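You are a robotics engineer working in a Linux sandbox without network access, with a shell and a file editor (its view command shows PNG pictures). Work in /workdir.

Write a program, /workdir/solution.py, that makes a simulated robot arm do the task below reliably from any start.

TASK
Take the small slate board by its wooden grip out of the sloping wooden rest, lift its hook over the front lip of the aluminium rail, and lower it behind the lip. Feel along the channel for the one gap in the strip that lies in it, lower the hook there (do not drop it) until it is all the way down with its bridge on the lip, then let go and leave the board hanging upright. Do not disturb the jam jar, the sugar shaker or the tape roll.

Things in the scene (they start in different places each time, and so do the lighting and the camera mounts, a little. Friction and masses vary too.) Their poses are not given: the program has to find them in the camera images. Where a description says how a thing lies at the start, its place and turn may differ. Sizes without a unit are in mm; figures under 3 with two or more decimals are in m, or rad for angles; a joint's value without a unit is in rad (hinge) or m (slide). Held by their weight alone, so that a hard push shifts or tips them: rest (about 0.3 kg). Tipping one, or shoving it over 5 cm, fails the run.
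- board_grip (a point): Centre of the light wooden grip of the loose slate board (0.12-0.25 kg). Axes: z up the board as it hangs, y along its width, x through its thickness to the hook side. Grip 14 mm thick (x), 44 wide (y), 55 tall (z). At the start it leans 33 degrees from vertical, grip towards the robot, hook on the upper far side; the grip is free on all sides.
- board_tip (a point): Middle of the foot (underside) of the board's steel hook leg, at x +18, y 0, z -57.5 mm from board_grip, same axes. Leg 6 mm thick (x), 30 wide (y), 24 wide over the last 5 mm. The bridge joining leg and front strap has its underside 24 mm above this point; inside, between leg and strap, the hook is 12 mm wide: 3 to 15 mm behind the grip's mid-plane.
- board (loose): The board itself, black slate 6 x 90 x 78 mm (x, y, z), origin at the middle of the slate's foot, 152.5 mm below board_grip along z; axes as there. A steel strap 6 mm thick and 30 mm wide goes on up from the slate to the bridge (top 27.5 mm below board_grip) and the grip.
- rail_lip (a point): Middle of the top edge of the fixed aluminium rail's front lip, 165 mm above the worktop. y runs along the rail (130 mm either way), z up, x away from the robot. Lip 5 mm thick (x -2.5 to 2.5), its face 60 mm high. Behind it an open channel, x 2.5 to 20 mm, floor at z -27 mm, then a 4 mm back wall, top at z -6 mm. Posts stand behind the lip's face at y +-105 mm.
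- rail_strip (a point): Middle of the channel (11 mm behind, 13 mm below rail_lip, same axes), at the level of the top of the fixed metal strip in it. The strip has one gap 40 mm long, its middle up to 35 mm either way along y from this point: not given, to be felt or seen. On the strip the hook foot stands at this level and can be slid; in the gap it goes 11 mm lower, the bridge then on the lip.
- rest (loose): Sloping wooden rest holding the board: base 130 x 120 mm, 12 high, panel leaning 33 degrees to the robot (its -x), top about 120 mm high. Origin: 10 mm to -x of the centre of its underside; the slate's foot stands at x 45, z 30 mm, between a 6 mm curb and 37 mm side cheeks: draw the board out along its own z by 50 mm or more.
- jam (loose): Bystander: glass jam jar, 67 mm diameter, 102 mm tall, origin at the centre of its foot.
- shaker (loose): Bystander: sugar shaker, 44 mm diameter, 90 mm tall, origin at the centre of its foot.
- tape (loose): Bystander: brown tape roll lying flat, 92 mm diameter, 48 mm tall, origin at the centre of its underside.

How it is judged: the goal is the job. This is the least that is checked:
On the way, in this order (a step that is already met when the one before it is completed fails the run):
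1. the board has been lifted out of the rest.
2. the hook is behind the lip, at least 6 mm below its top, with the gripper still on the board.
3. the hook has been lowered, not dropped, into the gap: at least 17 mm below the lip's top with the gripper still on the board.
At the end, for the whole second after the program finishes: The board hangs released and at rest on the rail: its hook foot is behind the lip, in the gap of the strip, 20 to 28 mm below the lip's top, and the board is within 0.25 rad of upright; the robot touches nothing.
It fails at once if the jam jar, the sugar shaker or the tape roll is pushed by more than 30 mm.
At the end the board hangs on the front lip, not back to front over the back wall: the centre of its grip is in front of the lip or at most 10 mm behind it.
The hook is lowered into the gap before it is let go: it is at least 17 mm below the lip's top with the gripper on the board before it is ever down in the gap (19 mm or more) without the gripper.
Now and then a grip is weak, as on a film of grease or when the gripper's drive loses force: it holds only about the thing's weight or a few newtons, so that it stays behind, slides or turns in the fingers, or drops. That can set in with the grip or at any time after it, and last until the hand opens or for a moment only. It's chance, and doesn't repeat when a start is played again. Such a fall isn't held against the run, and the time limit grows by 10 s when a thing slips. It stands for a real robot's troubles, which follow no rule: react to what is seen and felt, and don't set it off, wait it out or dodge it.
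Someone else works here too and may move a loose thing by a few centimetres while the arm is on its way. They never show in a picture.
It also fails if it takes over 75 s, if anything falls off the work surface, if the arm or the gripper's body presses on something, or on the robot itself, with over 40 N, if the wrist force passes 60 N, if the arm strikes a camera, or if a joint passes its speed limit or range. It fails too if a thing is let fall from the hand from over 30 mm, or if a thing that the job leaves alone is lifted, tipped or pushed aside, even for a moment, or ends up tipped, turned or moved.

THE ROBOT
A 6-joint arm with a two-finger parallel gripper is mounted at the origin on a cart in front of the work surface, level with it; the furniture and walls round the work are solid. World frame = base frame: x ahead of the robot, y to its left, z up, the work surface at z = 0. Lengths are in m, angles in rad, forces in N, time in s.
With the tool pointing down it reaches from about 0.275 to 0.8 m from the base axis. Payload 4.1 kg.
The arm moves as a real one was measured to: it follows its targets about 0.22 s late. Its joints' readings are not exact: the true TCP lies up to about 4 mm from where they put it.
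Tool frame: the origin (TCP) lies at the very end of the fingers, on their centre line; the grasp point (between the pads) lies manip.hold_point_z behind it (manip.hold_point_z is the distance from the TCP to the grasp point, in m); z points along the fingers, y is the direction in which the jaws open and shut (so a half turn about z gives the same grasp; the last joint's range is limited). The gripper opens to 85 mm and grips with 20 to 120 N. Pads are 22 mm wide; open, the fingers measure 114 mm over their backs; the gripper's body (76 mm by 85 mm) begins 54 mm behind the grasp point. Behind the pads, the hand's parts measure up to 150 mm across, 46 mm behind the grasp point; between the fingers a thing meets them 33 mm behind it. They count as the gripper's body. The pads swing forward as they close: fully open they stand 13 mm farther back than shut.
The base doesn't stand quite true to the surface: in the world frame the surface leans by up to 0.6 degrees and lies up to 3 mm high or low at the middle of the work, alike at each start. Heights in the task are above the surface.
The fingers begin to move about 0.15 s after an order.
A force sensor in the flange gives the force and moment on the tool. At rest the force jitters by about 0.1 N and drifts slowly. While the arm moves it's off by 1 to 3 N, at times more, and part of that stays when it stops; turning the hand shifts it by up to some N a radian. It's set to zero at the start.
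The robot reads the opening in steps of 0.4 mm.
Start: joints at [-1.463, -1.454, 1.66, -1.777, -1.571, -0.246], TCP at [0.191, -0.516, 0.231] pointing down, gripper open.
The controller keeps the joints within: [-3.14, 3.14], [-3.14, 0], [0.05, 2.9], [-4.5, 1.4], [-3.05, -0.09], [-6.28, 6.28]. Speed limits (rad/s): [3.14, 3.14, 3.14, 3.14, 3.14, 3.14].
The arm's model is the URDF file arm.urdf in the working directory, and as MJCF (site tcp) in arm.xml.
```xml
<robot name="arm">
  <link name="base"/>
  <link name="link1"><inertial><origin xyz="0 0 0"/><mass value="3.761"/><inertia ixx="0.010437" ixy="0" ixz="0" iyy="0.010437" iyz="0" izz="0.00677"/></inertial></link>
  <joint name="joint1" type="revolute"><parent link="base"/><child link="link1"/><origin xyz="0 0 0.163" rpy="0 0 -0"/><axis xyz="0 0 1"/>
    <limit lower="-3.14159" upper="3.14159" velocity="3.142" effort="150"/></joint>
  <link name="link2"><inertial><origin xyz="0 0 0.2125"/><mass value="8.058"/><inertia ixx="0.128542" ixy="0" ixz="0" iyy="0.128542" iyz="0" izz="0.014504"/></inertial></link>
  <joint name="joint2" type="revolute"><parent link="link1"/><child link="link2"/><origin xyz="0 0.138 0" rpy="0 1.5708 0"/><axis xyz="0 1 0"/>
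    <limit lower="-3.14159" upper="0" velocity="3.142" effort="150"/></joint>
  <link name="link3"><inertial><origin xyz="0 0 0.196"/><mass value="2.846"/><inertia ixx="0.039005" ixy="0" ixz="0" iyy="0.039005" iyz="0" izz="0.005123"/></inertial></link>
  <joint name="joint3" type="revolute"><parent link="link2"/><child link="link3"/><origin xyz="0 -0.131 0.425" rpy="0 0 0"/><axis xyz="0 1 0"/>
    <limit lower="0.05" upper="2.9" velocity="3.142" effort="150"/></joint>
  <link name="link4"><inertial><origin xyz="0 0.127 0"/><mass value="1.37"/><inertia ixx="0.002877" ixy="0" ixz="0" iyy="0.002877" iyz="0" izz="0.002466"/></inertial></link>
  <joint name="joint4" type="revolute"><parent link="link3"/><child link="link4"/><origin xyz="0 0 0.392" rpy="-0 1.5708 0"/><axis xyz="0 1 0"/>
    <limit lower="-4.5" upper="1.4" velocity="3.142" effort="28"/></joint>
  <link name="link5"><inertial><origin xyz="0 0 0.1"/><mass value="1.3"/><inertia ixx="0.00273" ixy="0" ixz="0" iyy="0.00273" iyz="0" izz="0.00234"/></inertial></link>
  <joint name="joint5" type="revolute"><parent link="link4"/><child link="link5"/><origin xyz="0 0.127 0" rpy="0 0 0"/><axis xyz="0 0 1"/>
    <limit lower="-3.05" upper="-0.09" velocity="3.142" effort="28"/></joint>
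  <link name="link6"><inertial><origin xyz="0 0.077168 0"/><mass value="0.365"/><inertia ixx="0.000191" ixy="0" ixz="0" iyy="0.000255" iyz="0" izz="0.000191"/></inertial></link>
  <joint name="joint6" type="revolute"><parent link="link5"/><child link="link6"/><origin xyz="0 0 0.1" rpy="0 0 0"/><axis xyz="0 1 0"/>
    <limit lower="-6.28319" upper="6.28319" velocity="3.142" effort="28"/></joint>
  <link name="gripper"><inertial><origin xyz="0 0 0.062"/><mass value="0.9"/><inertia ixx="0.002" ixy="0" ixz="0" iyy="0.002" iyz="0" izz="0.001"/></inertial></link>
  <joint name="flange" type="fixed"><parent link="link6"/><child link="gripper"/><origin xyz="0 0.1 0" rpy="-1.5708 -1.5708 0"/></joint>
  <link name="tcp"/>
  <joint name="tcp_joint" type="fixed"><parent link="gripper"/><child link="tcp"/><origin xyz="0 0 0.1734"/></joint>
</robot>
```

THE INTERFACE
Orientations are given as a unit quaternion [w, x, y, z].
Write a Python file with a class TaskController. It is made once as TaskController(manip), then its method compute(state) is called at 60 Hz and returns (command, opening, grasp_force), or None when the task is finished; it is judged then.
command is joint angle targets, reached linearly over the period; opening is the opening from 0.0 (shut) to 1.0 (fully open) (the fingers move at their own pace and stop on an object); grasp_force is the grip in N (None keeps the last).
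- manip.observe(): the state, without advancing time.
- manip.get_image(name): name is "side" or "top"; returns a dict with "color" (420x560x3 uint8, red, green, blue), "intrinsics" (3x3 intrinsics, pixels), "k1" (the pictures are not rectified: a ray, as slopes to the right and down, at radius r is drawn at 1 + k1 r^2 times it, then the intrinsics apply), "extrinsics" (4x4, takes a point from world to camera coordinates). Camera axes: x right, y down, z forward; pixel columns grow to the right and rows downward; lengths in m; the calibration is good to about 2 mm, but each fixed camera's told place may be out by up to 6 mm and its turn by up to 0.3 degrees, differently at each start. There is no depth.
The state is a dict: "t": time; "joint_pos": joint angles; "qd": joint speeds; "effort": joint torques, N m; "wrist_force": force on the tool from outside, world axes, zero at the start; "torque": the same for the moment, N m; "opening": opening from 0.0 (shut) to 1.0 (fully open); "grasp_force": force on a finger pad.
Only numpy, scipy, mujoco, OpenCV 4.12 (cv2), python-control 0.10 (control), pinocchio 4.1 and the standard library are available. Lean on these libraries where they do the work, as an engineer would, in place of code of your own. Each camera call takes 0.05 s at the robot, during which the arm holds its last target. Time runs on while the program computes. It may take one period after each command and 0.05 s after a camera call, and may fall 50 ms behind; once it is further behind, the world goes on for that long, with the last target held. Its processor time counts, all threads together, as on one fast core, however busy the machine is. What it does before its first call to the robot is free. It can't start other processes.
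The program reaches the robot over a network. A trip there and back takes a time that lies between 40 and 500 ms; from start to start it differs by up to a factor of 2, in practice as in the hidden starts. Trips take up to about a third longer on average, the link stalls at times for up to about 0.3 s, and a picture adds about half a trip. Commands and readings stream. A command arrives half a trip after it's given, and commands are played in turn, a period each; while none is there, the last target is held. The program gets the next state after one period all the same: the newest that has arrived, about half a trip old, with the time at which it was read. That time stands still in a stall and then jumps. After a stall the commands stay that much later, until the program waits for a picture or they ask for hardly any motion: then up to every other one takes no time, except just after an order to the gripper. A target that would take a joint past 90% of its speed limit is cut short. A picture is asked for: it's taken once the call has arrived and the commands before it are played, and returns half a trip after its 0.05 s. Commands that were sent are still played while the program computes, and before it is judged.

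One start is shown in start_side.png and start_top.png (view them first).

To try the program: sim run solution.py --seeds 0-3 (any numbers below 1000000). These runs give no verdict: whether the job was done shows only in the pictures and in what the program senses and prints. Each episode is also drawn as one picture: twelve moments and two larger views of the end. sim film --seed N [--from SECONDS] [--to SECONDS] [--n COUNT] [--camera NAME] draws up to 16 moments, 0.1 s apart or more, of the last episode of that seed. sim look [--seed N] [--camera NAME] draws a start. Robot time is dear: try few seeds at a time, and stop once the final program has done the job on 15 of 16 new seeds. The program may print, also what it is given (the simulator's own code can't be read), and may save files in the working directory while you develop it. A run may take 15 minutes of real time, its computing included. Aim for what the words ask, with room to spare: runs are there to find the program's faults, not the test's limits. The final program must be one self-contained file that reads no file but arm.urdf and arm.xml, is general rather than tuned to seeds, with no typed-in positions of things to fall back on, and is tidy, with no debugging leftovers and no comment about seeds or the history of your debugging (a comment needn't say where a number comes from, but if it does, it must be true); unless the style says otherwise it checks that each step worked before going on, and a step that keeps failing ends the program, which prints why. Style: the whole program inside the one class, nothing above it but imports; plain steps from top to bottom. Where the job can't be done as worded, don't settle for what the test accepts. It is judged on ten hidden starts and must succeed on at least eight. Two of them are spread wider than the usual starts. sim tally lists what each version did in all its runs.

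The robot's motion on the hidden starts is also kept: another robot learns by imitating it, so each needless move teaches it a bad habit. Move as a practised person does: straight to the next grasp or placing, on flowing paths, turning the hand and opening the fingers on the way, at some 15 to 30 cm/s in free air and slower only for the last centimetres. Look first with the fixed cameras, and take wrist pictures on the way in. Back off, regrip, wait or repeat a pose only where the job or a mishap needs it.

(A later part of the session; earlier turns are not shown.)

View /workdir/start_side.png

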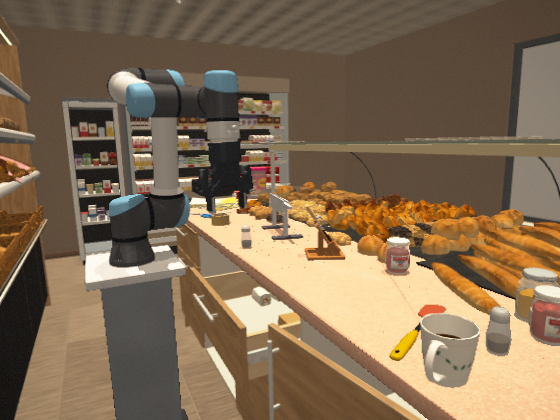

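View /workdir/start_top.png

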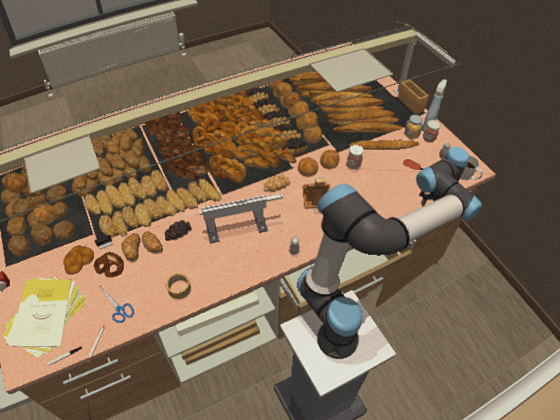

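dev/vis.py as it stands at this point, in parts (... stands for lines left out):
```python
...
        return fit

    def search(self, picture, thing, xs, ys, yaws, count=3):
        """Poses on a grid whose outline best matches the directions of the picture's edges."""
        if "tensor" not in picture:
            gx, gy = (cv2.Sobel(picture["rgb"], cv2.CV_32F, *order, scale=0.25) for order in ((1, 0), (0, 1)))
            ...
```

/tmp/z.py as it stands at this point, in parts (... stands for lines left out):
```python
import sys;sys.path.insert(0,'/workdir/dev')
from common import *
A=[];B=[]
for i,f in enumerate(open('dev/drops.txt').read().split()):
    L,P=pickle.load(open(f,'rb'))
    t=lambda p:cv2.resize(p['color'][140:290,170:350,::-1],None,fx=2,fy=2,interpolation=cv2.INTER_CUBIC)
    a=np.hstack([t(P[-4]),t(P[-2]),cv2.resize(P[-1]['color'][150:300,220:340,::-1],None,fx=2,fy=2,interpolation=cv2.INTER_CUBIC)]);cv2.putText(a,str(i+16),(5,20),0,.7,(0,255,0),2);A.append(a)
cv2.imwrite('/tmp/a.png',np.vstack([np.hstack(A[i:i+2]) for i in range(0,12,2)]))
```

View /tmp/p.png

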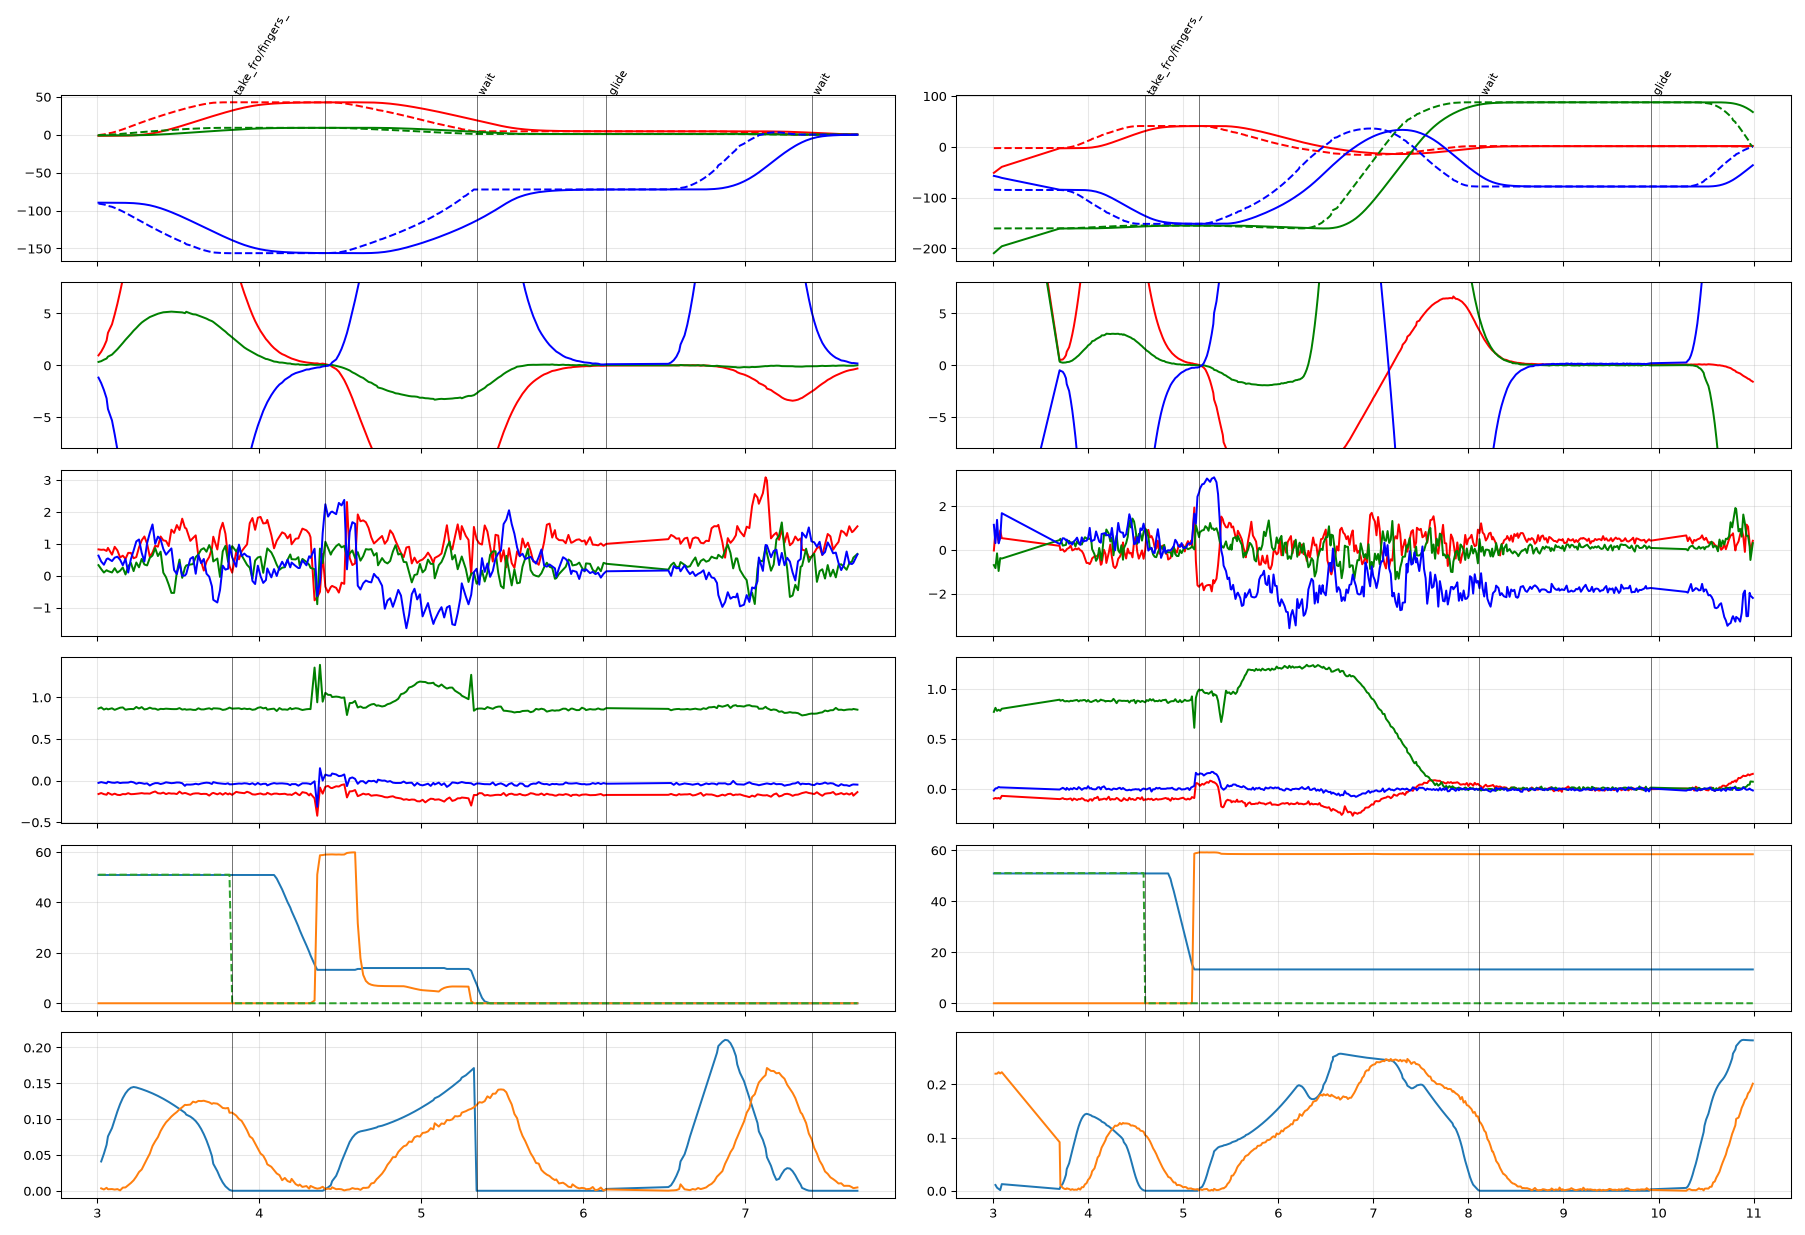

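```bash
cd /workdir; cp solution.py dev/v1.py; cat > solution.py <<'E'
import cv2
import mujoco
import numpy as np
import pinocchio as pin
from scipy.interpolate import BSpline, CubicHermiteSpline
from scipy.ndimage import uniform_filter1d


class TaskController:
    """Takes the slate board out of its rest and hangs it in the gap of the rail.

    The arm, the cameras and the things are one MuJoCo model whose joints are the unknowns:
    the things' poses and the errors of the cameras and of the arm's readings. A Kalman filter
    fits the model's outlines to the edges in the pictures. The steps of the job are generators
    that yield once per control period.
    """

    class Mishap(Exception):
        """A step did not work: look for the board and go on from wherever it is."""

    class Stuck(Exception):
        """The job cannot go on."""

    DT = 1 / 60
    STROKE = 0.085
    TCP = 0.1734
    LEAN = np.radians(33)
    LIP_HEIGHT = 0.165
    TIP = np.array([0.018, 0.0, -0.0575])  # the hook's foot and the slate's foot, from the grip
    FOOT = np.array([0.0, 0.0, -0.1525])
    CHANNEL = 0.009  # the hook's foot behind the lip when the lip is in the middle of the hook
    SEATED = 0.024  # the hook's foot below the lip's top when the bridge is on the lip
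    PLACES = ("resting", "held", "hanging", "lying")

    # Boxes (x from, to, y from, to, z from, to), in mm.
    BOARD = [(-3, 3, -45, 45, -152.5, -74.5), (-3, 3, -15, 15, -74.5, -27.5), (3, 21, -15, 15, -33.5, -27.5),
             (15, 21, -15, 15, -57.5, -33.5), (-7, 7, -22, 22, -27.5, 27.5)]
    REST = [(-55, 75, -60, 60, 0, 12), (25, 50, -46, 46, 12, 26),
            (-8.5, 2.5, 27, 37.5, 12, 88), (-8.5, 2.5, -37.5, -27, 12, 88)]
    CRADLE = [(-13, -3, -47, 47, -8, 111.5), (-3, 12.5, -47, 47, -8, 0),
              (-13, 8.5, 47, 55.5, -8, 37), (-13, 8.5, -55.5, -47, -8, 37)]
    RAIL = [(-2.5, 2.5, -130, 130, 105, 165), (2.5, 24, -130, 130, 134, 138), (20, 24, -130, 130, 138, 159),
            (2.5, 18.5, 92.5, 117.5, 8, 134), (2.5, 18.5, -117.5, -92.5, 8, 134),
            (-46, 80, 83.5, 126.5, 0, 8), (-46, 80, -126.5, -83.5, 0, 8)]
    STRIP = [(3, 19.5, 20, 172.5, 138, 152), (3, 19.5, -172.5, -20, 138, 152)]
    PALM = [(-38, 38, -43, 43, 50, 100), (-20, 20, -72, 72, 65, 128)]
    FINGER = [(-11, 11, -7, 7, -45, 0)]
    KEEP_OUT = [(300, 1200, -900, 900, -100, -5), (720, 1200, -900, 900, 335, 400), (700, 1200, -900, 900, 0, 100)]
    # Cylinders and capsules (link, both ends, radius) and bystanders (radius, height), in mm.
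    TUBES = [("link2", (0, 0, 110, 0, 0, 320), 42.5), ("link3", (0, 0, 110, 0, 0, 320), 37.3),
             ("link4", (0, 55, 0, 0, 80, 0), 37.5), ("link5", (0, 0, 100, 0, 50, 100), 37.5),
             ("link6", (0, 50, 0, 0, 95, 0), 37.5), ("gripper", (0, 0, 3, 0, 0, 40), 37.5)]
    HOUSINGS = [("link1", (0, 0, -150, 0, 0, 40), 66), ("link2", (0, -110, 0, 0, 30, 0), 64),
                ("link2", (0, 0, 0, 0, 0, 50), 60), ("link2", (0, -110, 425, 0, 30, 425), 64),
                ("link2", (0, 0, 380, 0, 0, 425), 60), ("link3", (0, 0, 0, 0, 0, 50), 60),
                ("link3", (0, -35, 392, 0, 15, 392), 44), ("link4", (0, 127, -35, 0, 127, 50), 42),
                ("link4", (0, 105, 0, 0, 127, 0), 36), ("link5", (0, -35, 100, 0, -25, 100), 44)]
    BYSTANDERS = dict(jam=(33.5, 102), shaker=(21, 90), tape=(46, 48))

    def __init__(self, manip):
        self.manip = manip
        self.build_scene()
        self.state = manip.observe()
        self.target = np.array(self.state["joint_pos"])
        self.opening, self.force = 1.0, 60.0
        self.holding = self.on_edges = False
        self.steps = self.job()

    def compute(self, state):
        self.state = state
        try:
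            next(self.steps)
        except StopIteration:
            return None
        except self.Stuck as reason:
            print(f"Giving up: {reason}.")
            return None
        return self.target, self.opening, self.force

    # ---- The job

    def job(self):
        self.survey()
        place = "resting"
        for _ in range(6):
            try:
                if place == "lying":
                    yield from self.recover_fallen_board()
                else:
                    yield from self.take(place)
                    if place == "resting":
                        yield from self.carry_to_rail()
                    yield from self.lower_into_gap()
            except self.Mishap as mishap:
                print(f"Mishap: {mishap}.")
                if self.holding and self.over_rest():
                    yield from self.put_in_rest()
            yield from self.let_go()
            place = yield from self.find_board()
            if place == "hanging" and self.hook("hanging")[2] > 0.0185:
                print("The board hangs in the gap.")
                return
        raise self.Stuck("the board is still not hung after six attempts")

    def survey(self):
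        """Calibrate the cameras on the arm, then find the rail, the gap in its strip and the rest."""
        side, top = pictures = self.look("side", "top")
        self.show("resting")
        self.track(pictures, ["arm"], (4, 3, 2))
        guesses = self.search([top], "rail", 4, rail_x=np.arange(0.36, 0.72, 0.005),
                              rail_y=np.arange(-0.1, 0.45, 0.01), rail_yaw=np.arange(-0.6, 0.61, 0.06))
        self.choose(guesses, pictures, "rail")
        guesses = self.search([side], "rest", 3, rest_x=np.arange(0.36, 0.74, 0.005),
                              rest_y=np.arange(-0.5, 0.05, 0.01), rest_yaw=np.arange(-1.1, 0.7, 0.12))
        self.choose(guesses, pictures, "rest")
        self.mean, = self.search([top], "strip", 1, strip_y=np.arange(-0.04, 0.04, 0.001))
        self.track(pictures, ["rail", "strip", "rest", "resting"], (2, 1.5, 1.5))
        for thing in ("rail", "rest"):
            if self.match(pictures, thing) < 0.2:
                raise self.Stuck(f"the {thing} is not to be seen")

    def take(self, place):
        """Grip the board by the flat faces of its grip, in the rest or on the rail."""
        grasps = [self.frame((0, 0, -0.016), (np.pi, 0, turn)) for turn in (np.pi / 2, -np.pi / 2)]
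        grasp = max(grasps, key=lambda g: self.hand().rotation[:, 1] @ (self.pose(place) * g).rotation[:, 1])

        def above(height):
            return self.pose(place) * self.frame((0.001, 0, height)) * grasp

        self.opening, self.force = 0.6, 60.0
        if np.linalg.norm(self.hand().translation - above(0.08).translation) > 0.06:
            yield from self.glide([(above(0.15), 0.3), (above(0.08), 0.2)])
            if place == "resting":
                self.update_rest(self.look("top", "side"), "resting")
        yield from self.glide([(above(0.06), 0.15), (above(0.02), 0.12), (above(0), 0.08)])
        yield from self.grip(place, on_edges=False)

    def grip(self, place, on_edges):
        self.opening = 0.0
        yield from self.fingers_settle()
        if abs(self.state["opening"] * self.STROKE - (0.044 if on_edges else 0.014)) > 0.004:
            raise self.Mishap("the fingers missed the grip")
        self.holding, self.on_edges = True, on_edges
        in_hand = self.hand().inverse() * self.pose(place)
        in_hand.translation[1] = 0
        self.mount("held", self.frame((0, 0, self.TCP)) * in_hand)
        self.reset(held_x=5e-4, held_y=5e-4, held_z=5e-4, held_roll=1e-3, held_pitch=1e-3)
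        self.show("held")

    def carry_to_rail(self):
        """Draw the board out along its own z and swing it, about its foot, to above the channel."""
        foot = self.frame(self.FOOT)
        start = self.hand() * self.in_hand() * foot
        risen = start * self.frame((0.005, 0, 0.11))
        behind_rail = self.gap().actInv(risen.translation)[0]
        risen.translation[2] = np.interp(behind_rail, (-0.06, -0.02), (0.165, 0.21))
        over = self.hooked(x=-0.03, y=-0.09, depth=0) * foot
        over.translation[2] = risen.translation[2]
        yield from self.glide([(start * self.frame((0, 0, 0.015)), 0.1), (start * self.frame((0.004, 0, 0.075)), 0.2),
                               (risen, 0.28), (over, 0.28),
                               (self.hooked(x=-0.003, y=-0.04, depth=-0.055) * foot, 0.2),
                               (self.hooked(x=self.CHANNEL - 0.002, y=-0.025, depth=-0.042) * foot, 0.1)],
                              self.in_hand() * foot, self.check_draw)

    def check_draw(self):
        if self.state["grasp_force"] < 20 and self.over_rest():
            raise self.Mishap("the grip is too weak to carry the board")

    def lower_into_gap(self):
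        """Lower the hook where the gap is seen; if it stops short on the strip, feel along for the gap."""
        for _ in range(5):
            self.update_held(self.look("side", "top"))
            x, y, depth = self.hook()
            behind_lip = depth > 0.009 and 0 < x < 0.02
            if behind_lip and depth > 0.0205:
                return
            if behind_lip:
                yield from self.feel_along_strip(-1 if y > 0 else 1)
                x, y, _ = self.hook()
            else:
                clear, y = min(depth - 0.003 * (depth > -0.005), -0.007), 0
                if x < -0.006 and depth > -0.005:
                    yield from self.glide([(self.hooked(x=x - 0.002, depth=clear), 0.06)], self.in_hand())
                x = self.CHANNEL
                yield from self.glide([(self.hooked(x=x, depth=min(clear, -0.014)), 0.12),
                                       (self.hooked(x=x, depth=-0.005), 0.05)], self.in_hand())
            touched = yield from self.press(self.hooked(x=x, y=y, depth=self.SEATED))
            if touched and abs(self.hook()[2] - self.SEATED) < 0.003:
                return
        if not behind_lip:
            raise self.Stuck("the hook will not go behind the lip")
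        raise self.Mishap("the hook will not go down into the gap")

    def feel_along_strip(self, direction):
        """Slide the hook's foot along the strip under a light load until it sinks."""
        x, y, depth = self.hook()
        if not (yield from self.press(self.hooked(x=x, y=y, depth=depth + 0.002))):
            return
        level, hand_from_board = self.hook()[2], self.in_hand().inverse()
        gap_offset = self.mean[self.dofs("strip_y")[0]]
        for direction in (direction, -direction):
            along, resting_force = self.gap().rotation[:, 1] * direction, self.state["wrist_force"]
            while direction * (y + gap_offset) < 0.045:
                _, reached, depth = self.hook()
                if depth > level + 0.0008:
                    return
                if (resting_force - self.state["wrist_force"]) @ along > 9:
                    y = reached
                    break
                y = np.clip(y + direction * 0.012 * self.DT, reached - 0.004, reached + 0.004)
                self.target = self.solve(self.hooked(x=x, y=y, depth=depth + 0.0005) * hand_from_board, self.target)
                yield from self.tick()

    def let_go(self):
        """Open the fingers and draw them back off the grip."""
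        released, self.holding = self.state["opening"] > 0.1, False
        if released:
            self.opening = min(1.0, self.state["opening"] + 0.3)
            yield from self.fingers_settle()
        yield from self.glide([(self.hand() * self.frame((0, 0, -0.08 if released else -0.04)), 0.2)])

    # ---- Recovery

    def over_rest(self):
        x, y, z = self.pose("resting").actInv((self.hand() * self.in_hand()).translation)
        return np.hypot(x, y) < 0.008 and z < 0.09

    def put_in_rest(self):
        """Slide the held board down the panel until its foot stands."""
        try:
            yield from self.press(self.pose("cradle") * self.frame(-self.FOOT), speed=0.018)
        except self.Mishap as mishap:
            print(f"Mishap: {mishap}.")

    def find_board(self):
        """Look for the board on the rail, on the worktop and in the rest; move the arm if it is in the way."""
        for lookout in (None, self.pose("rest"), self.gap()):
            if lookout is not None:
                yield from self.follow(self.transfer(self.target, self.overhead(lookout.translation, self.target)))
            pictures = self.look("side", "top")
            if self.see_hanging(pictures):
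                return "hanging"
            self.show(None)
            self.update_rest(pictures)
            if self.see_lying(pictures):
                return "lying"
            if self.see_resting(pictures):
                return "resting"
        raise self.Stuck("the board is neither on the rail, nor in the rest, nor lying on the worktop")

    def recover_fallen_board(self):
        """Pick the board up by the edges of its grip. Hang it from there or, if the arm cannot, stand it in the rest."""
        to_rail, approach, carry = self.plan_pickup()
        self.opening, self.force = 0.8, 120.0
        yield from self.follow(approach)
        yield from self.grip("lying", on_edges=True)
        yield from self.follow(carry)
        self.update_held(self.look("side", "top"))
        if to_rail:
            yield from self.lower_into_gap()
            return
        seat = self.pose("cradle") * self.frame(-self.FOOT)
        yield from self.glide([(seat * self.frame((0.002, 0, 0.06)), 0.06), (seat * self.frame((0.001, 0, 0.042)), 0.04)],
                              self.in_hand())
        yield from self.put_in_rest()

    def plan_pickup(self):
        """The first slant of the hand with which the board can be both picked up and put down without a collision."""
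        board = self.pose("lying")
        face = np.sign(board.rotation[2, 0])
        up = self.frame((0, 0, 0.05))
        seat = self.pose("cradle") * self.frame(-self.FOOT)
        goals = [(True, self.hooked(x=-0.05, depth=-0.12), self.hooked(x=-0.02, depth=-0.02),
                  self.hooked(x=self.CHANNEL, depth=self.SEATED)),
                 (False, up * up * seat * self.frame((0.01, 0, 0.09)), seat * self.frame((0.015, 0, 0.07)), seat)]
        for to_rail, over, before, end in goals:
            for slant in np.radians([45, 55, 35, 65, 75, 85, 95]):
                for turn in (0, np.pi):
                    grasp = self.frame(rpy=(0, np.pi + face * slant, 0)) * self.frame(rpy=(0, 0, turn))
                    at = board * grasp
                    spare = at.translation[2] - self.pose("table").translation[2] - 0.011 * abs(at.rotation[2, 0])
                    grasp = grasp * self.frame((0, 0, min(0.016, (spare + 0.0005) / -at.rotation[2, 2])))
                    at = board * grasp
                    back = at * self.frame((0, 0, -0.06))
                    high = up * up * up * up * back
                    reach = self.transfer(self.target, self.reach(high, self.target))
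                    approach = self.chain(reach, [(back, 0.2), (at * self.frame((0, 0, -0.02)), 0.08), (at, 0.04)])
                    if not self.is_clear(approach, at, 0.8):
                        continue
                    lift = self.path([(up * at, 0.06), (up * up * up * up * up * at, 0.2)], approach[-1, :6])
                    swing = self.transfer(lift[-1, :6], self.reach(over * grasp, lift[-1, :6]))
                    carry = self.chain(np.vstack([lift, swing]), [(before * grasp, 0.15)])
                    self.mount("held", self.frame((0, 0, self.TCP)) * grasp.inverse())
                    self.reset(held_x=5e-4, held_y=5e-4, held_z=5e-4, held_roll=1e-3, held_pitch=1e-3)
                    finish = self.path([(end * grasp, 0.1)], carry[-1, :6])
                    if self.is_clear(carry, before * grasp, 0.55, laden=True) and self.is_clear(finish, end * grasp, 0.8):
                        return to_rail, approach, carry
        raise self.Stuck("the fallen board lies where the hand cannot get at it safely")

    def is_clear(self, path, end, opening, laden=False):
        """Whether a path gets to its end within the joints' ranges and without a collision."""
        low, high = self.model.jnt_range[:6].T
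        if not self.hand(path[-1, :6]).isApprox(end, 1e-3) or np.any((path[:, :6] < low + 0.05) | (path[:, :6] > high - 0.05)):
            return False
        self.set_fingers(opening)
        for joints in path[::2, :6]:
            self.pose_scene(joints)
            mujoco.mj_collision(self.model, self.data)
            for pair, distance in zip(self.data.contact.geom, self.data.contact.dist):
                things = set(self.owner[pair])
                if "held" not in things and things != {"finger", "keep_out"} or "held" in things and laden and distance < -0.004:
                    return False
        return True

    # ---- Where things are

    @staticmethod
    def frame(position=(0, 0, 0), rpy=(0, 0, 0)):
        return pin.SE3(pin.rpy.rpyToMatrix(*map(float, rpy)), np.array(position, float))

    def pose(self, name):
        body = self.data.body(name)
        return pin.SE3(body.xmat.reshape(3, 3), body.xpos)

    def hand(self, joints=None):
        """The TCP's pose at the given joint readings, by default at the present target."""
        self.pose_scene(self.target if joints is None else joints)
        site = self.data.site("tcp")
        return pin.SE3(site.xmat.reshape(3, 3), site.xpos)

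    def in_hand(self):
        return self.hand().inverse() * self.pose("held")

    def gap(self):
        """The lip's top edge at the middle of the gap."""
        return self.pose("strip") * self.frame((0, 0, self.LIP_HEIGHT))

    def hooked(self, x, depth, y=0.0):
        """The upright board with its hook's foot x behind the lip, y beside the gap and depth below the lip's top."""
        return self.gap() * self.frame(np.array([x, y, -depth]) - self.TIP)

    def hook(self, place="held"):
        """Where the hook's foot is now, as x, y and depth."""
        self.pose_scene(self.state["joint_pos"])
        return self.gap().actInv(self.pose(place).act(self.TIP)) * [1, 1, -1]

    # ---- Motion

    def tick(self):
        """Let one period pass, minding the board in the hand."""
        yield
        if self.holding and self.state["opening"] * self.STROKE < (0.036 if self.on_edges else 0.009):
            self.holding = False
            raise self.Mishap("the board slipped out of the fingers")
        if self.holding and self.state["grasp_force"] < 20:
            self.force = 120.0

    def fingers_settle(self):
        """Wait until the fingers have moved and stopped again."""
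        start, recent = self.state["opening"], []
        for _ in range(120):
            yield from self.tick()
            recent = recent[-3:] + [(self.state["t"], self.state["opening"])]
            (then, before), (now, opening) = recent[0], recent[-1]
            if abs(opening - start) > 0.03 and now - then > 0.04 and abs(opening - before) < 0.006:
                return

    def solve(self, goal, joints, rounds=2):
        """Joint targets, near the given ones, that put the TCP at the goal."""
        jacobian = np.zeros((6, self.model.nv))
        for _ in range(rounds):
            hand = self.hand(joints)
            mujoco.mj_jacSite(self.model, self.data, jacobian[:3], jacobian[3:], 0)
            error = np.concatenate([goal.translation - hand.translation, pin.log3(goal.rotation @ hand.rotation.T)])
            step = np.linalg.solve(jacobian[:, :6], error)
            joints = joints + step / max(1, np.abs(step).max() / 0.3)
        return joints

    def overhead(self, point, joints):
        """Joints with the hand pointing down from high above a point, its last joint as given."""
        bearing = np.arctan2(point[1], point[0])
        goal = self.frame((0.48 * np.cos(bearing), 0.48 * np.sin(bearing), 0.34), (np.pi, 0, bearing))
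        solved = self.solve(goal, np.array([bearing - 0.28, -1.6, 1.6, -np.pi / 2, -np.pi / 2, 0]), 20)
        return np.r_[solved[:5], joints[5]]

    def reach(self, goal, joints):
        """Joints for a far goal, elbow up, with the last joint turned as little as may be from the given one."""
        seed = self.overhead(goal.translation, joints)
        jaws = self.hand(seed).rotation.T @ goal.rotation[:, 1]
        seed[5] += np.arctan2(-jaws[0], jaws[1])
        solved = self.solve(goal, seed, 20)
        turns = solved[5] + 2 * np.pi * np.arange(-2, 3)
        solved[5] = min(turns[np.abs(turns) < 5.5], key=lambda angle: abs(angle - joints[5]))
        return solved

    def path(self, waypoints, joints, tool=None):
        """Rows of joints and speed limit that take a frame on the hand along a spline through (pose, speed) guides."""
        tool = pin.SE3.Identity() if tool is None else tool
        start = self.hand(joints) * tool
        guides = [[*start.translation, 0, 0, 0, waypoints[0][1]]]
        guides += [[*pose.translation, *pin.log3(pose.rotation @ start.rotation.T), speed] for pose, speed in waypoints]
        degree = min(2, len(waypoints))
        knots = np.r_[np.zeros(degree), np.linspace(0, 1, len(guides) - degree + 1), np.ones(degree)]
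        rows = BSpline(knots, np.array(guides), degree)(np.linspace(0, 1, 16 * len(waypoints)))
        for row in rows:
            joints = self.solve(pin.SE3(pin.exp3(row[3:6]) @ start.rotation, row[:3]) * tool.inverse(), joints)
            row[:6] = joints
        return rows

    def chain(self, path, waypoints):
        return np.vstack([path, self.path(waypoints, path[-1, :6])])

    @staticmethod
    def transfer(start, end):
        return np.linspace([*start, 0.25], [*end, 0.25], 40)

    def follow(self, path, check=None):
        """Run along a path within its speed limits, with gentle accelerations."""
        points = np.array([np.r_[self.hand(row[:6]).translation, 0.12 * row[3:6]] for row in path])
        moving = np.r_[True, np.linalg.norm(np.diff(points, axis=0), axis=1) > 1e-6]
        path, steps = path[moving], np.diff(points[moving], axis=0)
        if len(path) < 3:
            return
        length = np.linalg.norm(steps, axis=1)
        bend = 2 * np.linalg.norm(np.diff(steps / length[:, None], axis=0), axis=1) / (length[1:] + length[:-1])
        acceleration = 0.8
        speed = np.r_[0, np.minimum(path[1:-1, 6], np.sqrt(acceleration / (bend + 1e-6))), 0]
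        for i in range(len(length)):
            speed[i + 1] = min(speed[i + 1], np.sqrt(speed[i] ** 2 + 2 * acceleration * length[i]))
        for i in reversed(range(len(length))):
            speed[i] = min(speed[i], np.sqrt(speed[i + 1] ** 2 + 2 * acceleration * length[i]))
        times = np.r_[0, np.cumsum(2 * length / (speed[1:] + speed[:-1]))]
        ticks = np.arange(-3 * self.DT, times[-1] + 4 * self.DT, self.DT)
        targets = np.transpose([np.interp(ticks, times, joint) for joint in path[:, :6].T])
        for self.target in uniform_filter1d(targets, 7, axis=0, mode="nearest")[1:]:
            yield from self.tick()
            if check:
                check()

    def glide(self, waypoints, tool=None, check=None):
        yield from self.follow(self.path(waypoints, self.target, tool), check)

    def press(self, board, speed=0.016):
        """Move the held board straight to a pose and a little beyond, until it meets something; True if it does."""
        start, goal = self.hand(), board * self.in_hand().inverse()
        length = np.linalg.norm(goal.translation - start.translation)
        direction = (goal.translation - start.translation) / length
        sent, loads, touched_at = 0.0, [], None
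        for _ in range(round((2 * length / speed + 4) / self.DT)):
            reached = (self.hand(self.state["joint_pos"]).translation - start.translation) @ direction
            load = -self.state["wrist_force"] @ direction
            if touched_at is None:
                loads.append(load)
                if load > np.median(loads[-40:]) + 3:
                    sent, touched_at = reached + 0.0002, self.state["t"]
                elif reached > length + 0.004:
                    return False
                else:
                    # The target never gets far ahead of the arm, so a stalled link cannot make it push hard.
                    pace = speed if sent < length - 0.003 else speed / 2
                    sent = max(sent, min(sent + pace * self.DT, reached + 0.005, length + 0.0045))
            elif self.state["t"] > touched_at + 0.2:
                if load > np.median(loads[-40:]) + 2:
                    return True
                touched_at = None
            self.target = self.solve(pin.SE3(goal.rotation, start.translation + sent * direction), self.target)
            yield from self.tick()
        return True

    # ---- Seeing the things

    def update_rest(self, pictures, *others):
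        """Find the rest anew, for someone may have moved it."""
        self.doubt(rest_x=0.02, rest_y=0.02, rest_yaw=0.1)
        x, y, yaw = self.mean[self.dofs("rest_x", "rest_y", "rest_yaw")]
        around = np.arange(-0.07, 0.071, 0.005)
        self.mean, = self.search(pictures, "rest", 1, rest_x=x + around, rest_y=y + around,
                                 rest_yaw=yaw + np.arange(-0.36, 0.37, 0.12))
        self.track(pictures, ["arm", "rest", *others], (3, 2, 1.5))

    def update_held(self, pictures):
        """Measure how the board sits in the fingers, where it may have slid or turned."""
        across, turn = ("held_x", "held_pitch") if self.on_edges else ("held_y", "held_roll")
        self.doubt(**{across: 0.004, turn: 0.05}, held_z=0.008)
        self.track(pictures, ["arm"], (3, 2))
        unseen = self.mean.copy(), self.cov
        guesses = self.search(pictures, "held", 2, **{across: np.arange(-0.012, 0.013, 0.003), turn: np.arange(-0.6, 0.61, 0.1)},
                              held_z=np.arange(-0.045, 0.015, 0.003))
        self.choose([self.mean, *guesses], pictures, "held")
        self.track(pictures, ["rail", "held"], (2, 1.5))
        if self.match(pictures, "held") < 0.2:
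            self.mean, self.cov = unseen

    def see_hanging(self, pictures):
        self.show("hanging")
        self.reset(hanging_y=0.02, hanging_z=0.01, hanging_roll=0.05, hanging_pitch=0.02)
        self.mean, = self.search(pictures, "hanging", 1, hanging_y=np.arange(-0.09, 0.09, 0.003),
                                 hanging_z=np.arange(0, 0.026, 0.003), hanging_roll=np.arange(-0.2, 0.21, 0.1))
        if not self.slate_shows(pictures, "hanging"):
            return False
        self.track(pictures, ["rail", "hanging"], (2, 1.5, 1.5))
        return self.match(pictures, "hanging") > 0.25

    def see_resting(self, pictures):
        self.show("resting")
        self.reset(resting_y=0.002, resting_z=0.004, resting_roll=0.02)
        self.track(pictures, ["resting"], (3, 2, 1.5))
        return self.match(pictures, "resting") > 0.2

    def see_lying(self, pictures):
        """Try the board, hook up and hook down, at the darkest spots of the worktop."""
        top = pictures[1]
        camera = self.stage(top)
        spots = np.mgrid[0.3:0.7:0.01, -0.55:0.55:0.01, 0.008:0.009].reshape(3, -1).T
        spots = spots[np.isin(self.owner[self.cast(camera.translation, spots)], ["nothing", "strip"])]
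        brightness = self.sample(cv2.blur(top["rgb"].max(2), (11, 11)), self.project(top, camera, spots))
        self.show("lying")
        self.reset(spot_x=0.02, spot_y=0.02, spot_yaw=0.1, lying_x=0.002, lying_pitch=0.04, lying_yaw=0.03)
        trials, around = [], np.arange(-0.03, 0.031, 0.004)
        for _ in range(3):
            spot = spots[brightness.argmin()]
            brightness[np.linalg.norm(spots - spot, axis=1) < 0.07] = np.inf
            for face, rise, tilt in ((-1, 0.0042, 0.032), (1, 0.0103, 0.187)):
                lying = self.frame((0, 0, rise), (0, face * (np.pi / 2 - tilt), 0)) * self.frame((0, 0, 0.1135))
                self.mount("lying", lying)
                self.mean[self.dofs("lying_x", "lying_pitch", "lying_yaw")] = 0
                guesses = self.search([top], "lying", 2, spot_x=spot[0] + around, spot_y=spot[1] + around,
                                      spot_yaw=np.arange(-np.pi, np.pi, 0.13))
                trials.append((self.choose(guesses, pictures, "lying") * self.slate_shows(pictures, "lying"), self.mean.copy(), lying))
        score, self.mean, lying = max(trials, key=lambda trial: trial[0])
        self.mount("lying", lying)
        if score < 0.25:
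            return False
        self.track(pictures, ["lying"], (2, 1.5, 1.5))
        for thing in self.BYSTANDERS:
            self.mean, = self.search(pictures, thing, 1, **{f"{thing}_x": np.arange(0.33, 0.68, 0.004),
                                                            f"{thing}_y": np.arange(-0.6, 0.65, 0.005)})
        self.pose_scene(self.target)
        return True

    def slate_shows(self, pictures, place):
        """Whether the pictures are dark where the slate would be seen."""
        face = np.mgrid[0:1, -0.035:0.036:0.01, -0.14:-0.08:0.01].reshape(3, -1).T
        shades = []
        for picture in pictures:
            camera, board = self.stage(picture), self.pose(place)
            points = face @ board.rotation.T + board.translation
            points = points[self.owner[self.cast(camera.translation, points)] == place]
            sight = board.translation - camera.translation
            if len(points) > 10 and abs(sight @ board.rotation[:, 0]) > 0.2 * np.linalg.norm(sight):
                shades.append(np.median(self.sample(picture["rgb"].max(2), self.project(picture, camera, points))))
        return min(shades, default=255) < 90

    # ---- The scene model

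    def build_scene(self):
        spec = mujoco.MjSpec.from_file("arm.xml")
        spec.compiler.boundmass = spec.compiler.boundinertia = 1e-3
        spread = {f"joint{i}": 0.002 for i in range(1, 7)}
        axes = dict(x=0, y=1, z=2, roll=0, pitch=1, yaw=2)
        owners = {}

        def shape(parent, thing, **geometry):
            # One body per shape, as mj_multiRay culls by body. Kind 1 is an obstacle, kind 2 the arm's trunk.
            trunk, forearm = parent.name in ("link1", "link2"), parent.name == "link3"
            moving = not trunk and thing in ("arm", "housing", "finger", "held")
            kind = 2 if trunk else 0 if moving or thing in self.PLACES else 1
            name = f"shape{len(owners)}"
            owners[name] = thing
            parent.add_body().add_geom(name=name, contype=kind, conaffinity=(1 if forearm else 3) * moving,
                                       margin=(0.002 if thing == "finger" else 0.005) * moving, **geometry)

        def body(parent, name, boxes=(), thing=None, at=(0, 0, 0), lean=0.0, **joints):
            new = parent.add_body(name=name, pos=np.array(at) / 1e3, quat=[np.cos(lean / 2), 0, -np.sin(lean / 2), 0])
            for joint, sigma in joints.items():
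                kind = mujoco.mjtJoint.mjJNT_SLIDE if len(joint) == 1 else mujoco.mjtJoint.mjJNT_HINGE
                new.add_joint(name=f"{name}_{joint}", type=kind, axis=np.eye(3)[axes[joint]])
                spread[f"{name}_{joint}"] = sigma
            for box in boxes:
                low, high = np.reshape(box, (3, 2)).T / 1e3
                shape(new, thing or name, type=mujoco.mjtGeom.mjGEOM_BOX, pos=(low + high) / 2, size=(high - low) / 2)
            return new

        world, gripper = spec.worldbody, spec.body("gripper")
        for camera in ("side", "top"):
            body(world, camera, x=0.003, y=0.003, z=0.003, roll=0.0025, pitch=0.0025, yaw=0.0025)
            world.add_body().add_joint(name=f"{camera}_delay")
            spread[f"{camera}_delay"] = 0.03
        body(world, "keep_out", self.KEEP_OUT)
        table = body(world, "table", at=(500, 0, 0), z=0.0015, roll=0.004, pitch=0.004)
        worktop = body(table, "worktop", at=(-500, 0, 0))
        strip = body(body(worktop, "rail", self.RAIL, x=0.03, y=0.03, yaw=0.1), "strip", self.STRIP, y=0.02)
        rest = body(worktop, "rest", self.REST, x=0.03, y=0.03, yaw=0.1)
        cradle = body(rest, "cradle", self.CRADLE, "rest", at=(45, 0, 30), lean=self.LEAN)
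        body(cradle, "resting", self.BOARD, at=(0, 0, 152.5), y=0.001, z=0.0003, roll=0.002)
        body(gripper, "held", self.BOARD, x=1, y=1, z=1, roll=1, pitch=1)
        body(strip, "hanging", self.BOARD, at=(-8, 0, 198.5), y=1, z=1, roll=1, pitch=1)
        body(body(worktop, "spot", x=1, y=1, yaw=1), "lying", self.BOARD, x=1, pitch=1, yaw=1)
        for thing, (radius, height) in self.BYSTANDERS.items():
            shape(body(worktop, thing, x=1, y=1), thing, type=mujoco.mjtGeom.mjGEOM_CYLINDER,
                  fromto=[0, 0, 0, 0, 0, height / 1e3], size=[radius / 1e3, 0, 0])
        body(gripper, "palm", self.PALM, "housing")
        body(gripper, "left", self.FINGER, "finger")
        body(gripper, "right", self.FINGER, "finger")
        for thing, kind, parts in (("arm", mujoco.mjtGeom.mjGEOM_CYLINDER, self.TUBES),
                                   ("housing", mujoco.mjtGeom.mjGEOM_CAPSULE, self.HOUSINGS)):
            for link, ends, radius in parts:
                shape(spec.body(link), thing, type=kind, fromto=np.array(ends) / 1e3, size=[radius / 1e3, 0, 0])

        self.model = model = spec.compile()
        self.data = mujoco.MjData(model)
        self.mean = np.zeros(model.nq)
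        self.cov = np.diag([spread[model.joint(j).name] ** 2 for j in range(model.nq)])
        self.owner = np.array([owners[model.geom(g).name] for g in range(model.ngeom)] + ["nothing"])
        self.samples = {thing: self.edge_samples(thing) for thing in set(owners.values()) - {"housing", "finger", "keep_out"}}

    def edge_samples(self, thing):
        """Points on a thing's edges, in their shapes' frames: shape, side offset for a round flank, tangent, point."""
        rows = []
        for geom in np.flatnonzero(self.owner == thing):
            size = self.model.geom_size[geom]
            if self.model.geom_type[geom] == mujoco.mjtGeom.mjGEOM_BOX:
                for axis, tangent in enumerate(np.eye(3)):
                    count = max(1, round(size[axis] / 0.002))
                    rows += [[geom, 0, *tangent, *np.roll([along, a, b], axis) * size]
                             for along in (2 * np.arange(count) + 1) / count - 1 for a in (-1, 1) for b in (-1, 1)]
                continue
            rows += [[geom, side * size[0], 0, 0, 1, 0, 0, along]
                     for along in np.arange(0.002 - size[1], size[1], 0.005) for side in (-1, 1)]
            if thing != "arm":
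                rows += [[geom, 0, -np.sin(angle), np.cos(angle), 0, size[0] * np.cos(angle), size[0] * np.sin(angle), end]
                         for angle in np.arange(0, 2 * np.pi, 0.005 / size[0]) for end in (-size[1], size[1])]
        return np.array(rows)

    def dofs(self, *names):
        return [self.model.joint(name).id for name in names]

    def doubt(self, **sigmas):
        dofs = self.dofs(*sigmas)
        self.cov[dofs, dofs] += np.square(list(sigmas.values()))

    def reset(self, **sigmas):
        dofs = self.dofs(*sigmas)
        self.mean[dofs] = self.cov[dofs, :] = self.cov[:, dofs] = 0
        self.doubt(**sigmas)

    def mount(self, name, pose):
        body = self.model.body(name)
        body.pos[:] = pose.translation
        mujoco.mju_mat2Quat(body.quat, pose.rotation.ravel())

    def show(self, place):
        """The model has a board in each place; only the one shown is seen by the cameras."""
        hidden = ["keep_out", *self.BYSTANDERS, *(other for other in self.PLACES if other != place)]
        self.model.geom_group[:] = np.isin(self.owner[:-1], hidden)

    def set_fingers(self, opening):
        for finger, side in (("left", 1), ("right", -1)):
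            self.model.body(finger).pos[:] = 0, side * (self.STROKE / 2 * opening + 0.007), self.TCP - 0.013 * opening ** 2

    def pose_scene(self, joints):
        self.data.qpos[:] = self.mean
        self.data.qpos[:6] += joints
        mujoco.mj_kinematics(self.model, self.data)
        mujoco.mj_comPos(self.model, self.data)

    # ---- Fitting the model to pictures

    def look(self, *cameras):
        """Pictures, each with the arm's joints at its moment, which is a little before the reading that follows it."""
        pictures = []
        for camera in cameras:
            before, picture = self.state, dict(self.manip.get_image(camera), camera=camera)
            self.state = after = self.manip.observe()
            motion = CubicHermiteSpline([min(before["t"] - after["t"], -0.1), 0],
                                        [before["joint_pos"], after["joint_pos"]], [before["qd"], after["qd"]])
            picture.update(joints=motion(-0.085), speeds=motion(-0.085, 1), opening=after["opening"],
                           rgb=picture["color"].astype(np.float32))
            picture["directions"] = self.edge_directions(picture["rgb"])
            self.reset(**{f"{camera}_delay": 0.03})
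            pictures.append(picture)
        return pictures

    @staticmethod
    def edge_directions(rgb):
        """Per pixel, the cosine and sine of twice the gradient's angle, fading out where there is no edge."""
        gx, gy = (cv2.Sobel(rgb, cv2.CV_32F, *order, scale=0.25) for order in ((1, 0), (0, 1)))
        xx, yy, xy = (cv2.transform(product, np.ones((1, 3))) for product in (gx * gx, gy * gy, gx * gy))
        strength = xx + yy + 30 ** 2
        return cv2.GaussianBlur(cv2.merge([(xx - yy) / strength, 2 * xy / strength]), (0, 0), 0.7)

    def stage(self, picture):
        """Pose the model as it was when the picture was taken; returns the camera's pose."""
        self.set_fingers(picture["opening"])
        self.mount(picture["camera"], pin.SE3(np.linalg.inv(picture["extrinsics"])))
        self.pose_scene(picture["joints"] + self.mean[self.dofs(picture["camera"] + "_delay")] * picture["speeds"])
        return self.pose(picture["camera"])

    @staticmethod
    def pixels(picture, x, y, z):
        (fx, _, cx), (_, fy, cy) = picture["intrinsics"][:2].tolist()
        x, y = x / z, y / z
        scale = 1 + float(picture["k1"]) * (x * x + y * y)
        return np.float32(fx * scale * x + cx), np.float32(fy * scale * y + cy)

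    def project(self, picture, camera, points):
        return np.stack(self.pixels(picture, *((points - camera.translation) @ camera.rotation).T), axis=1)

    @staticmethod
    def sample(image, pixels):
        return cv2.remap(image, pixels[None], None, cv2.INTER_LINEAR, borderMode=cv2.BORDER_REPLICATE)[0]

    def cast(self, eye, points):
        """The shape that the ray through each point meets first, or -1."""
        hits, distances = np.zeros(len(points), np.int32), np.zeros(len(points))
        shown = np.array([1, 0, 0, 0, 0, 0], np.uint8)
        mujoco.mj_multiRay(self.model, self.data, eye, (points - eye).ravel(), shown, True, -1, hits, distances, None,
                           len(points), 10.0)
        return hits

    def outline(self, eye, thing):
        """The visible points of a thing's silhouette, their outward normals and the bodies that carry them."""
        rows = self.samples[thing]
        geom, flank, tangent, local = rows[:, 0].astype(int), rows[:, 1:2], rows[:, 2:5], rows[:, 5:]
        frames = self.data.geom_xmat[geom].reshape(-1, 3, 3)
        offset = np.einsum("nij,nj->ni", frames, local)
        points = self.data.geom_xpos[geom] + offset
        normal = np.cross(points - eye, np.einsum("nij,nj->ni", frames, tangent))
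        normal /= np.linalg.norm(normal, axis=1, keepdims=True)
        normal *= np.sign(np.where(flank, flank, (offset * normal).sum(1, keepdims=True)))
        points += np.abs(flank) * normal
        keep = np.flatnonzero((np.einsum("nji,nj->ni", frames, normal) * np.sign(local)).min(1) > -1e-6)
        keep = keep[self.cast(eye, points[keep] - 0.0005 * normal[keep]) == geom[keep]]
        backdrop = ["nothing", "rail", "strip"] if thing in ("held", "hanging") else ["nothing"]
        for margin in (0.001, 0.005):
            keep = keep[np.isin(self.owner[self.cast(eye, points[keep] + margin * normal[keep])], backdrop)]
        return points[keep], normal[keep], self.model.body_weldid[self.model.geom_bodyid[geom[keep]]]

    def agreement(self, picture, thing, slides=(), shifts=np.zeros((1, 0)), most=1000):
        """For each shift along the slides, the sum of how well outline points lie on edges; and their number."""
        camera = self.stage(picture)
        points, normal, _ = self.outline(camera.translation, thing)
        if not len(points):
            return 0.0, 0
        points, normal = points[::len(points) // most + 1], normal[::len(points) // most + 1]
        across = self.project(picture, camera, points + 0.005 * normal) - self.project(picture, camera, points)
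        doubled = 2 * np.arctan2(across[:, 1], across[:, 0])
        shifts = np.float32(shifts @ self.data.xaxis[list(slides)] @ camera.rotation)
        local = np.float32((points - camera.translation) @ camera.rotation)
        seen = cv2.remap(picture["directions"], *self.pixels(picture, *(shifts.T[:, :, None] + local.T[:, None])), cv2.INTER_LINEAR)
        return seen.reshape(len(shifts), -1) @ np.float32([np.cos(doubled), np.sin(doubled)]).T.ravel(), len(points)

    def match(self, pictures, thing):
        """How well a thing's outline fits the pictures: about 0 by chance, 0.5 or so when it is there."""
        sums, counts = zip(*(self.agreement(picture, thing) for picture in pictures))
        return np.sum(sum(sums)) / max(sum(counts), 40)

    def search(self, pictures, thing, count, **grids):
        """The few best distinct states on a grid over some slides and at most one hinge."""
        slides = {self.dofs(name)[0]: values for name, values in grids.items() if name[-2] == "_"}
        turns = [(self.dofs(name), value) for name, values in grids.items() if name[-2] != "_" for value in values]
        places = np.stack(np.meshgrid(*slides.values()), axis=-1).reshape(-1, len(slides))
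        slides, middle, turns = list(slides), places.mean(0), turns or [([], 0.0)]
        mean, groups = self.mean.copy(), self.model.geom_group.copy()
        self.mean[slides] = middle
        self.model.geom_group[:] = ~np.isin(self.owner[:-1], ["rail", "strip"] if thing in ("rail", "strip") else thing)
        scores = np.zeros((len(turns), len(places)))
        for score, (hinge, angle) in zip(scores, turns):
            self.mean[hinge] = angle
            sums, counts = zip(*(self.agreement(picture, thing, slides, places - middle, 80) for picture in pictures))
            score += sum(sums) / max(sum(counts), 1)
        self.mean, self.model.geom_group[:] = mean, groups
        guesses = []
        for _ in range(count):
            turn, place = np.unravel_index(scores.argmax(), scores.shape)
            guesses.append(mean.copy())
            guesses[-1][slides], guesses[-1][turns[turn][0]] = places[place], turns[turn][1]
            scores[max(0, turn - 2):turn + 3, np.linalg.norm(places - places[place], axis=1) < 0.014] = -np.inf
        return guesses

    def choose(self, guesses, pictures, thing):
        """Refine each guess and keep the one that fits best; returns its match."""
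        cov, trials = self.cov, []
        for self.mean in guesses:
            self.track(pictures, [thing], (3, 2))
            trials.append((self.match(pictures, thing), self.mean))
            self.cov = cov
        score, self.mean = max(trials, key=lambda trial: trial[0])
        return score

    def nearest_edges(self, picture, camera, points, step, reach):
        """How many steps along its normal each point lies from an edge within reach, and how clear that edge is."""
        start = self.project(picture, camera, points)
        across = self.project(picture, camera, points + step) - start
        shifts = np.arange(-reach - 0.75, reach + 0.8, 0.25, dtype=np.float32)
        profile = cv2.remap(picture["rgb"], start[:, None] + shifts[:, None] * across[:, None], None, cv2.INTER_LINEAR)
        contrast = np.linalg.norm(profile[:, 6:] - profile[:, :-6], axis=2) + 0.1
        shifts = shifts[3:-3]
        peak = shifts[(contrast * np.exp(-0.5 * (shifts / reach) ** 2)).argmax(1)]
        near = contrast ** 3 * np.exp(-0.5 * ((shifts - peak[:, None]) / 0.8) ** 2)
        near /= near.sum(1, keepdims=True)
        return near @ shifts, np.minimum((near * contrast).sum(1) / 40, 1)

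    def sensitivity(self, body, points, gain):
        """How far points on a body move along the gain vectors per unit of each unknown."""
        linear, angular = np.zeros((2, 3, self.model.nv))
        mujoco.mj_jacBody(self.model, self.data, linear, angular, body)
        return gain @ linear + np.cross(points - self.data.xpos[body], gain) @ angular

    def track(self, pictures, things, reaches):
        """A robust, iterated Kalman update that draws the things' outlines onto edges within reach (in pixels)."""
        prior, prior_information = self.mean.copy(), np.linalg.inv(self.cov)
        for reach in reaches:
            rows = [np.zeros((0, self.model.nv + 2))]
            for picture in pictures:
                camera = self.stage(picture)
                for thing in things:
                    points, normal, bodies = self.outline(camera.translation, thing)
                    if len(points) < 8:
                        continue
                    pixel = np.linalg.norm(points - camera.translation, axis=1, keepdims=True) / picture["intrinsics"][0, 0]
                    miss, clarity = self.nearest_edges(picture, camera, points, normal * pixel, reach)
                    gain = normal / pixel
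                    jacobian = -self.sensitivity(self.model.body(picture["camera"]).id, points, gain)
                    for body in np.unique(bodies):
                        jacobian[bodies == body] += self.sensitivity(body, points[bodies == body], gain[bodies == body])
                    jacobian[:, self.dofs(picture["camera"] + "_delay")[0]] = jacobian[:, :6] @ picture["speeds"]
                    rows.append(np.c_[miss, clarity, jacobian])
            rows = np.vstack(rows)
            miss, clarity, jacobian = rows[:, 0], rows[:, 1], rows[:, 2:]
            step = np.zeros(len(prior))
            for scale in np.geomspace(reach, max(0.7, reach / 4), 4):
                weighted = jacobian.T * (clarity / 1.5 / (1 + ((miss - jacobian @ step) / scale) ** 2)) ** 2
                information = prior_information + weighted @ jacobian
                step = np.linalg.solve(information, weighted @ miss + prior_information @ (prior - self.mean))
            self.mean = self.mean + step
        self.cov = np.linalg.inv(information)
        self.pose_scene(self.target)
E
cat > dev/off.py <<'E'
import sys,time;sys.path[:0]=['/workdir/dev','/workdir']
from common import *
from solution import *
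np.set_printoptions(precision=1,suppress=True,linewidth=220)
q0=np.array([-1.4631  , -1.453488,  1.660008, -1.77732 , -1.570788, -0.246084])
class M:
    def __init__(s,c=None): s.load([dict(c[n][0],camera=n,joints=q0,opening=1.) for n in c] if c else [])
    def load(s,P): s.P={p['camera']:p for p in P};s.st=dict(joint_pos=q0,opening=1.,t=0,qd=np.zeros(6));s.k=0
    def observe(s): return s.st
    def get_image(s,n): return s.P[n]
class Off(TaskController):
    def look(s,*cams):
        out=[]
        for c in cams:
            p=dict(s.manip.P[c]);p.setdefault('speeds',np.zeros(6));p['rgb']=p['color'].astype(np.float32);p['directions']=s.edge_directions(p['rgb']);s.reset(**{c+'_delay':.03});out.append(p)
        return out
    def g(s,*n): return s.mean[s.dofs(*n)]*1e3
    def draw(s,p,things,box,z=4):
        cam=s.stage(p);u0,v0,u1,v1=box;a=cv2.resize(p['color'][v0:v1,u0:u1,::-1],None,fx=z,fy=z,interpolation=cv2.INTER_CUBIC)
        G=s.model.geom_group.copy()
        for th in things:
            s.model.geom_group[s.owner[:-1]==th]=0
            P=s.outline(cam.translation,th)[0]
            if len(P):
                for x in (s.project(p,cam,P)-[u0,v0]+.5)*z-.5: cv2.circle(a,tuple(int(round(y)) for y in x),1,(0,255,0),-1)
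        s.model.geom_group[:]=G
        return a
E
cat > /tmp/z.py <<'E'
import sys;sys.path.insert(0,'/workdir/dev')
from off import *
A=[]
for i,f in enumerate(open('dev/drops.txt').read().split()):
    L,P=pickle.load(open(f,'rb'));m=M();m.load(P[:2]);v=Off(m);t=time.process_time();v.survey();t=time.process_time()-t
    pics=v.look('side','top');print(i+16,'survey %.2f'%t,['%.2f'%v.match(pics,x) for x in('rail','strip','rest','resting')],v.g('rail_x','rail_y','strip_y'))
    for PP in (P[-4:-2],P[-2:]):
        m.load(PP);v.target=PP[0]['joints'];pics=v.look('side','top');t=time.process_time()
        h=v.see_hanging(pics);hm=v.match(pics,'hanging');v.show(None);v.update_rest(pics);l=v.see_lying(pics);lm=v.match(pics,'lying');t=time.process_time()-t
        if l:
            A.append(np.hstack([v.draw(pics[1],['lying','jam','shaker','tape'],(140,150,370,300),3),v.draw(pics[0],['lying','jam','shaker','tape'],(210,150,420,300),3)]))
        r=v.see_resting(pics);rm=v.match(pics,'resting')
        print('    hang',h,'%.2f'%hm,'lying',l,'%.2f'%lm,v.g('lying_x','lying_pitch','lying_yaw'),'rest',r,'%.2f'%rm,v.g('resting_y','resting_z'),'%.2f'%v.match(pics,'rest'),'t %.2f'%t)
        if l:
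            t=time.process_time()
            try: r=v.plan_pickup();print('      plan to_rail',r[0],'up',v.pose('lying').rotation[2,0],v.hand(r[1][-1,:6]).rotation[2,2])
            except v.Stuck as e: print('     ',e,v.pose('lying').rotation[2,0])
            print('      %.2f'%(time.process_time()-t))
cv2.imwrite('/tmp/a.png',np.vstack(A[1::2]))
E
OMP_NUM_THREADS=1 python3 /tmp/z.py
```

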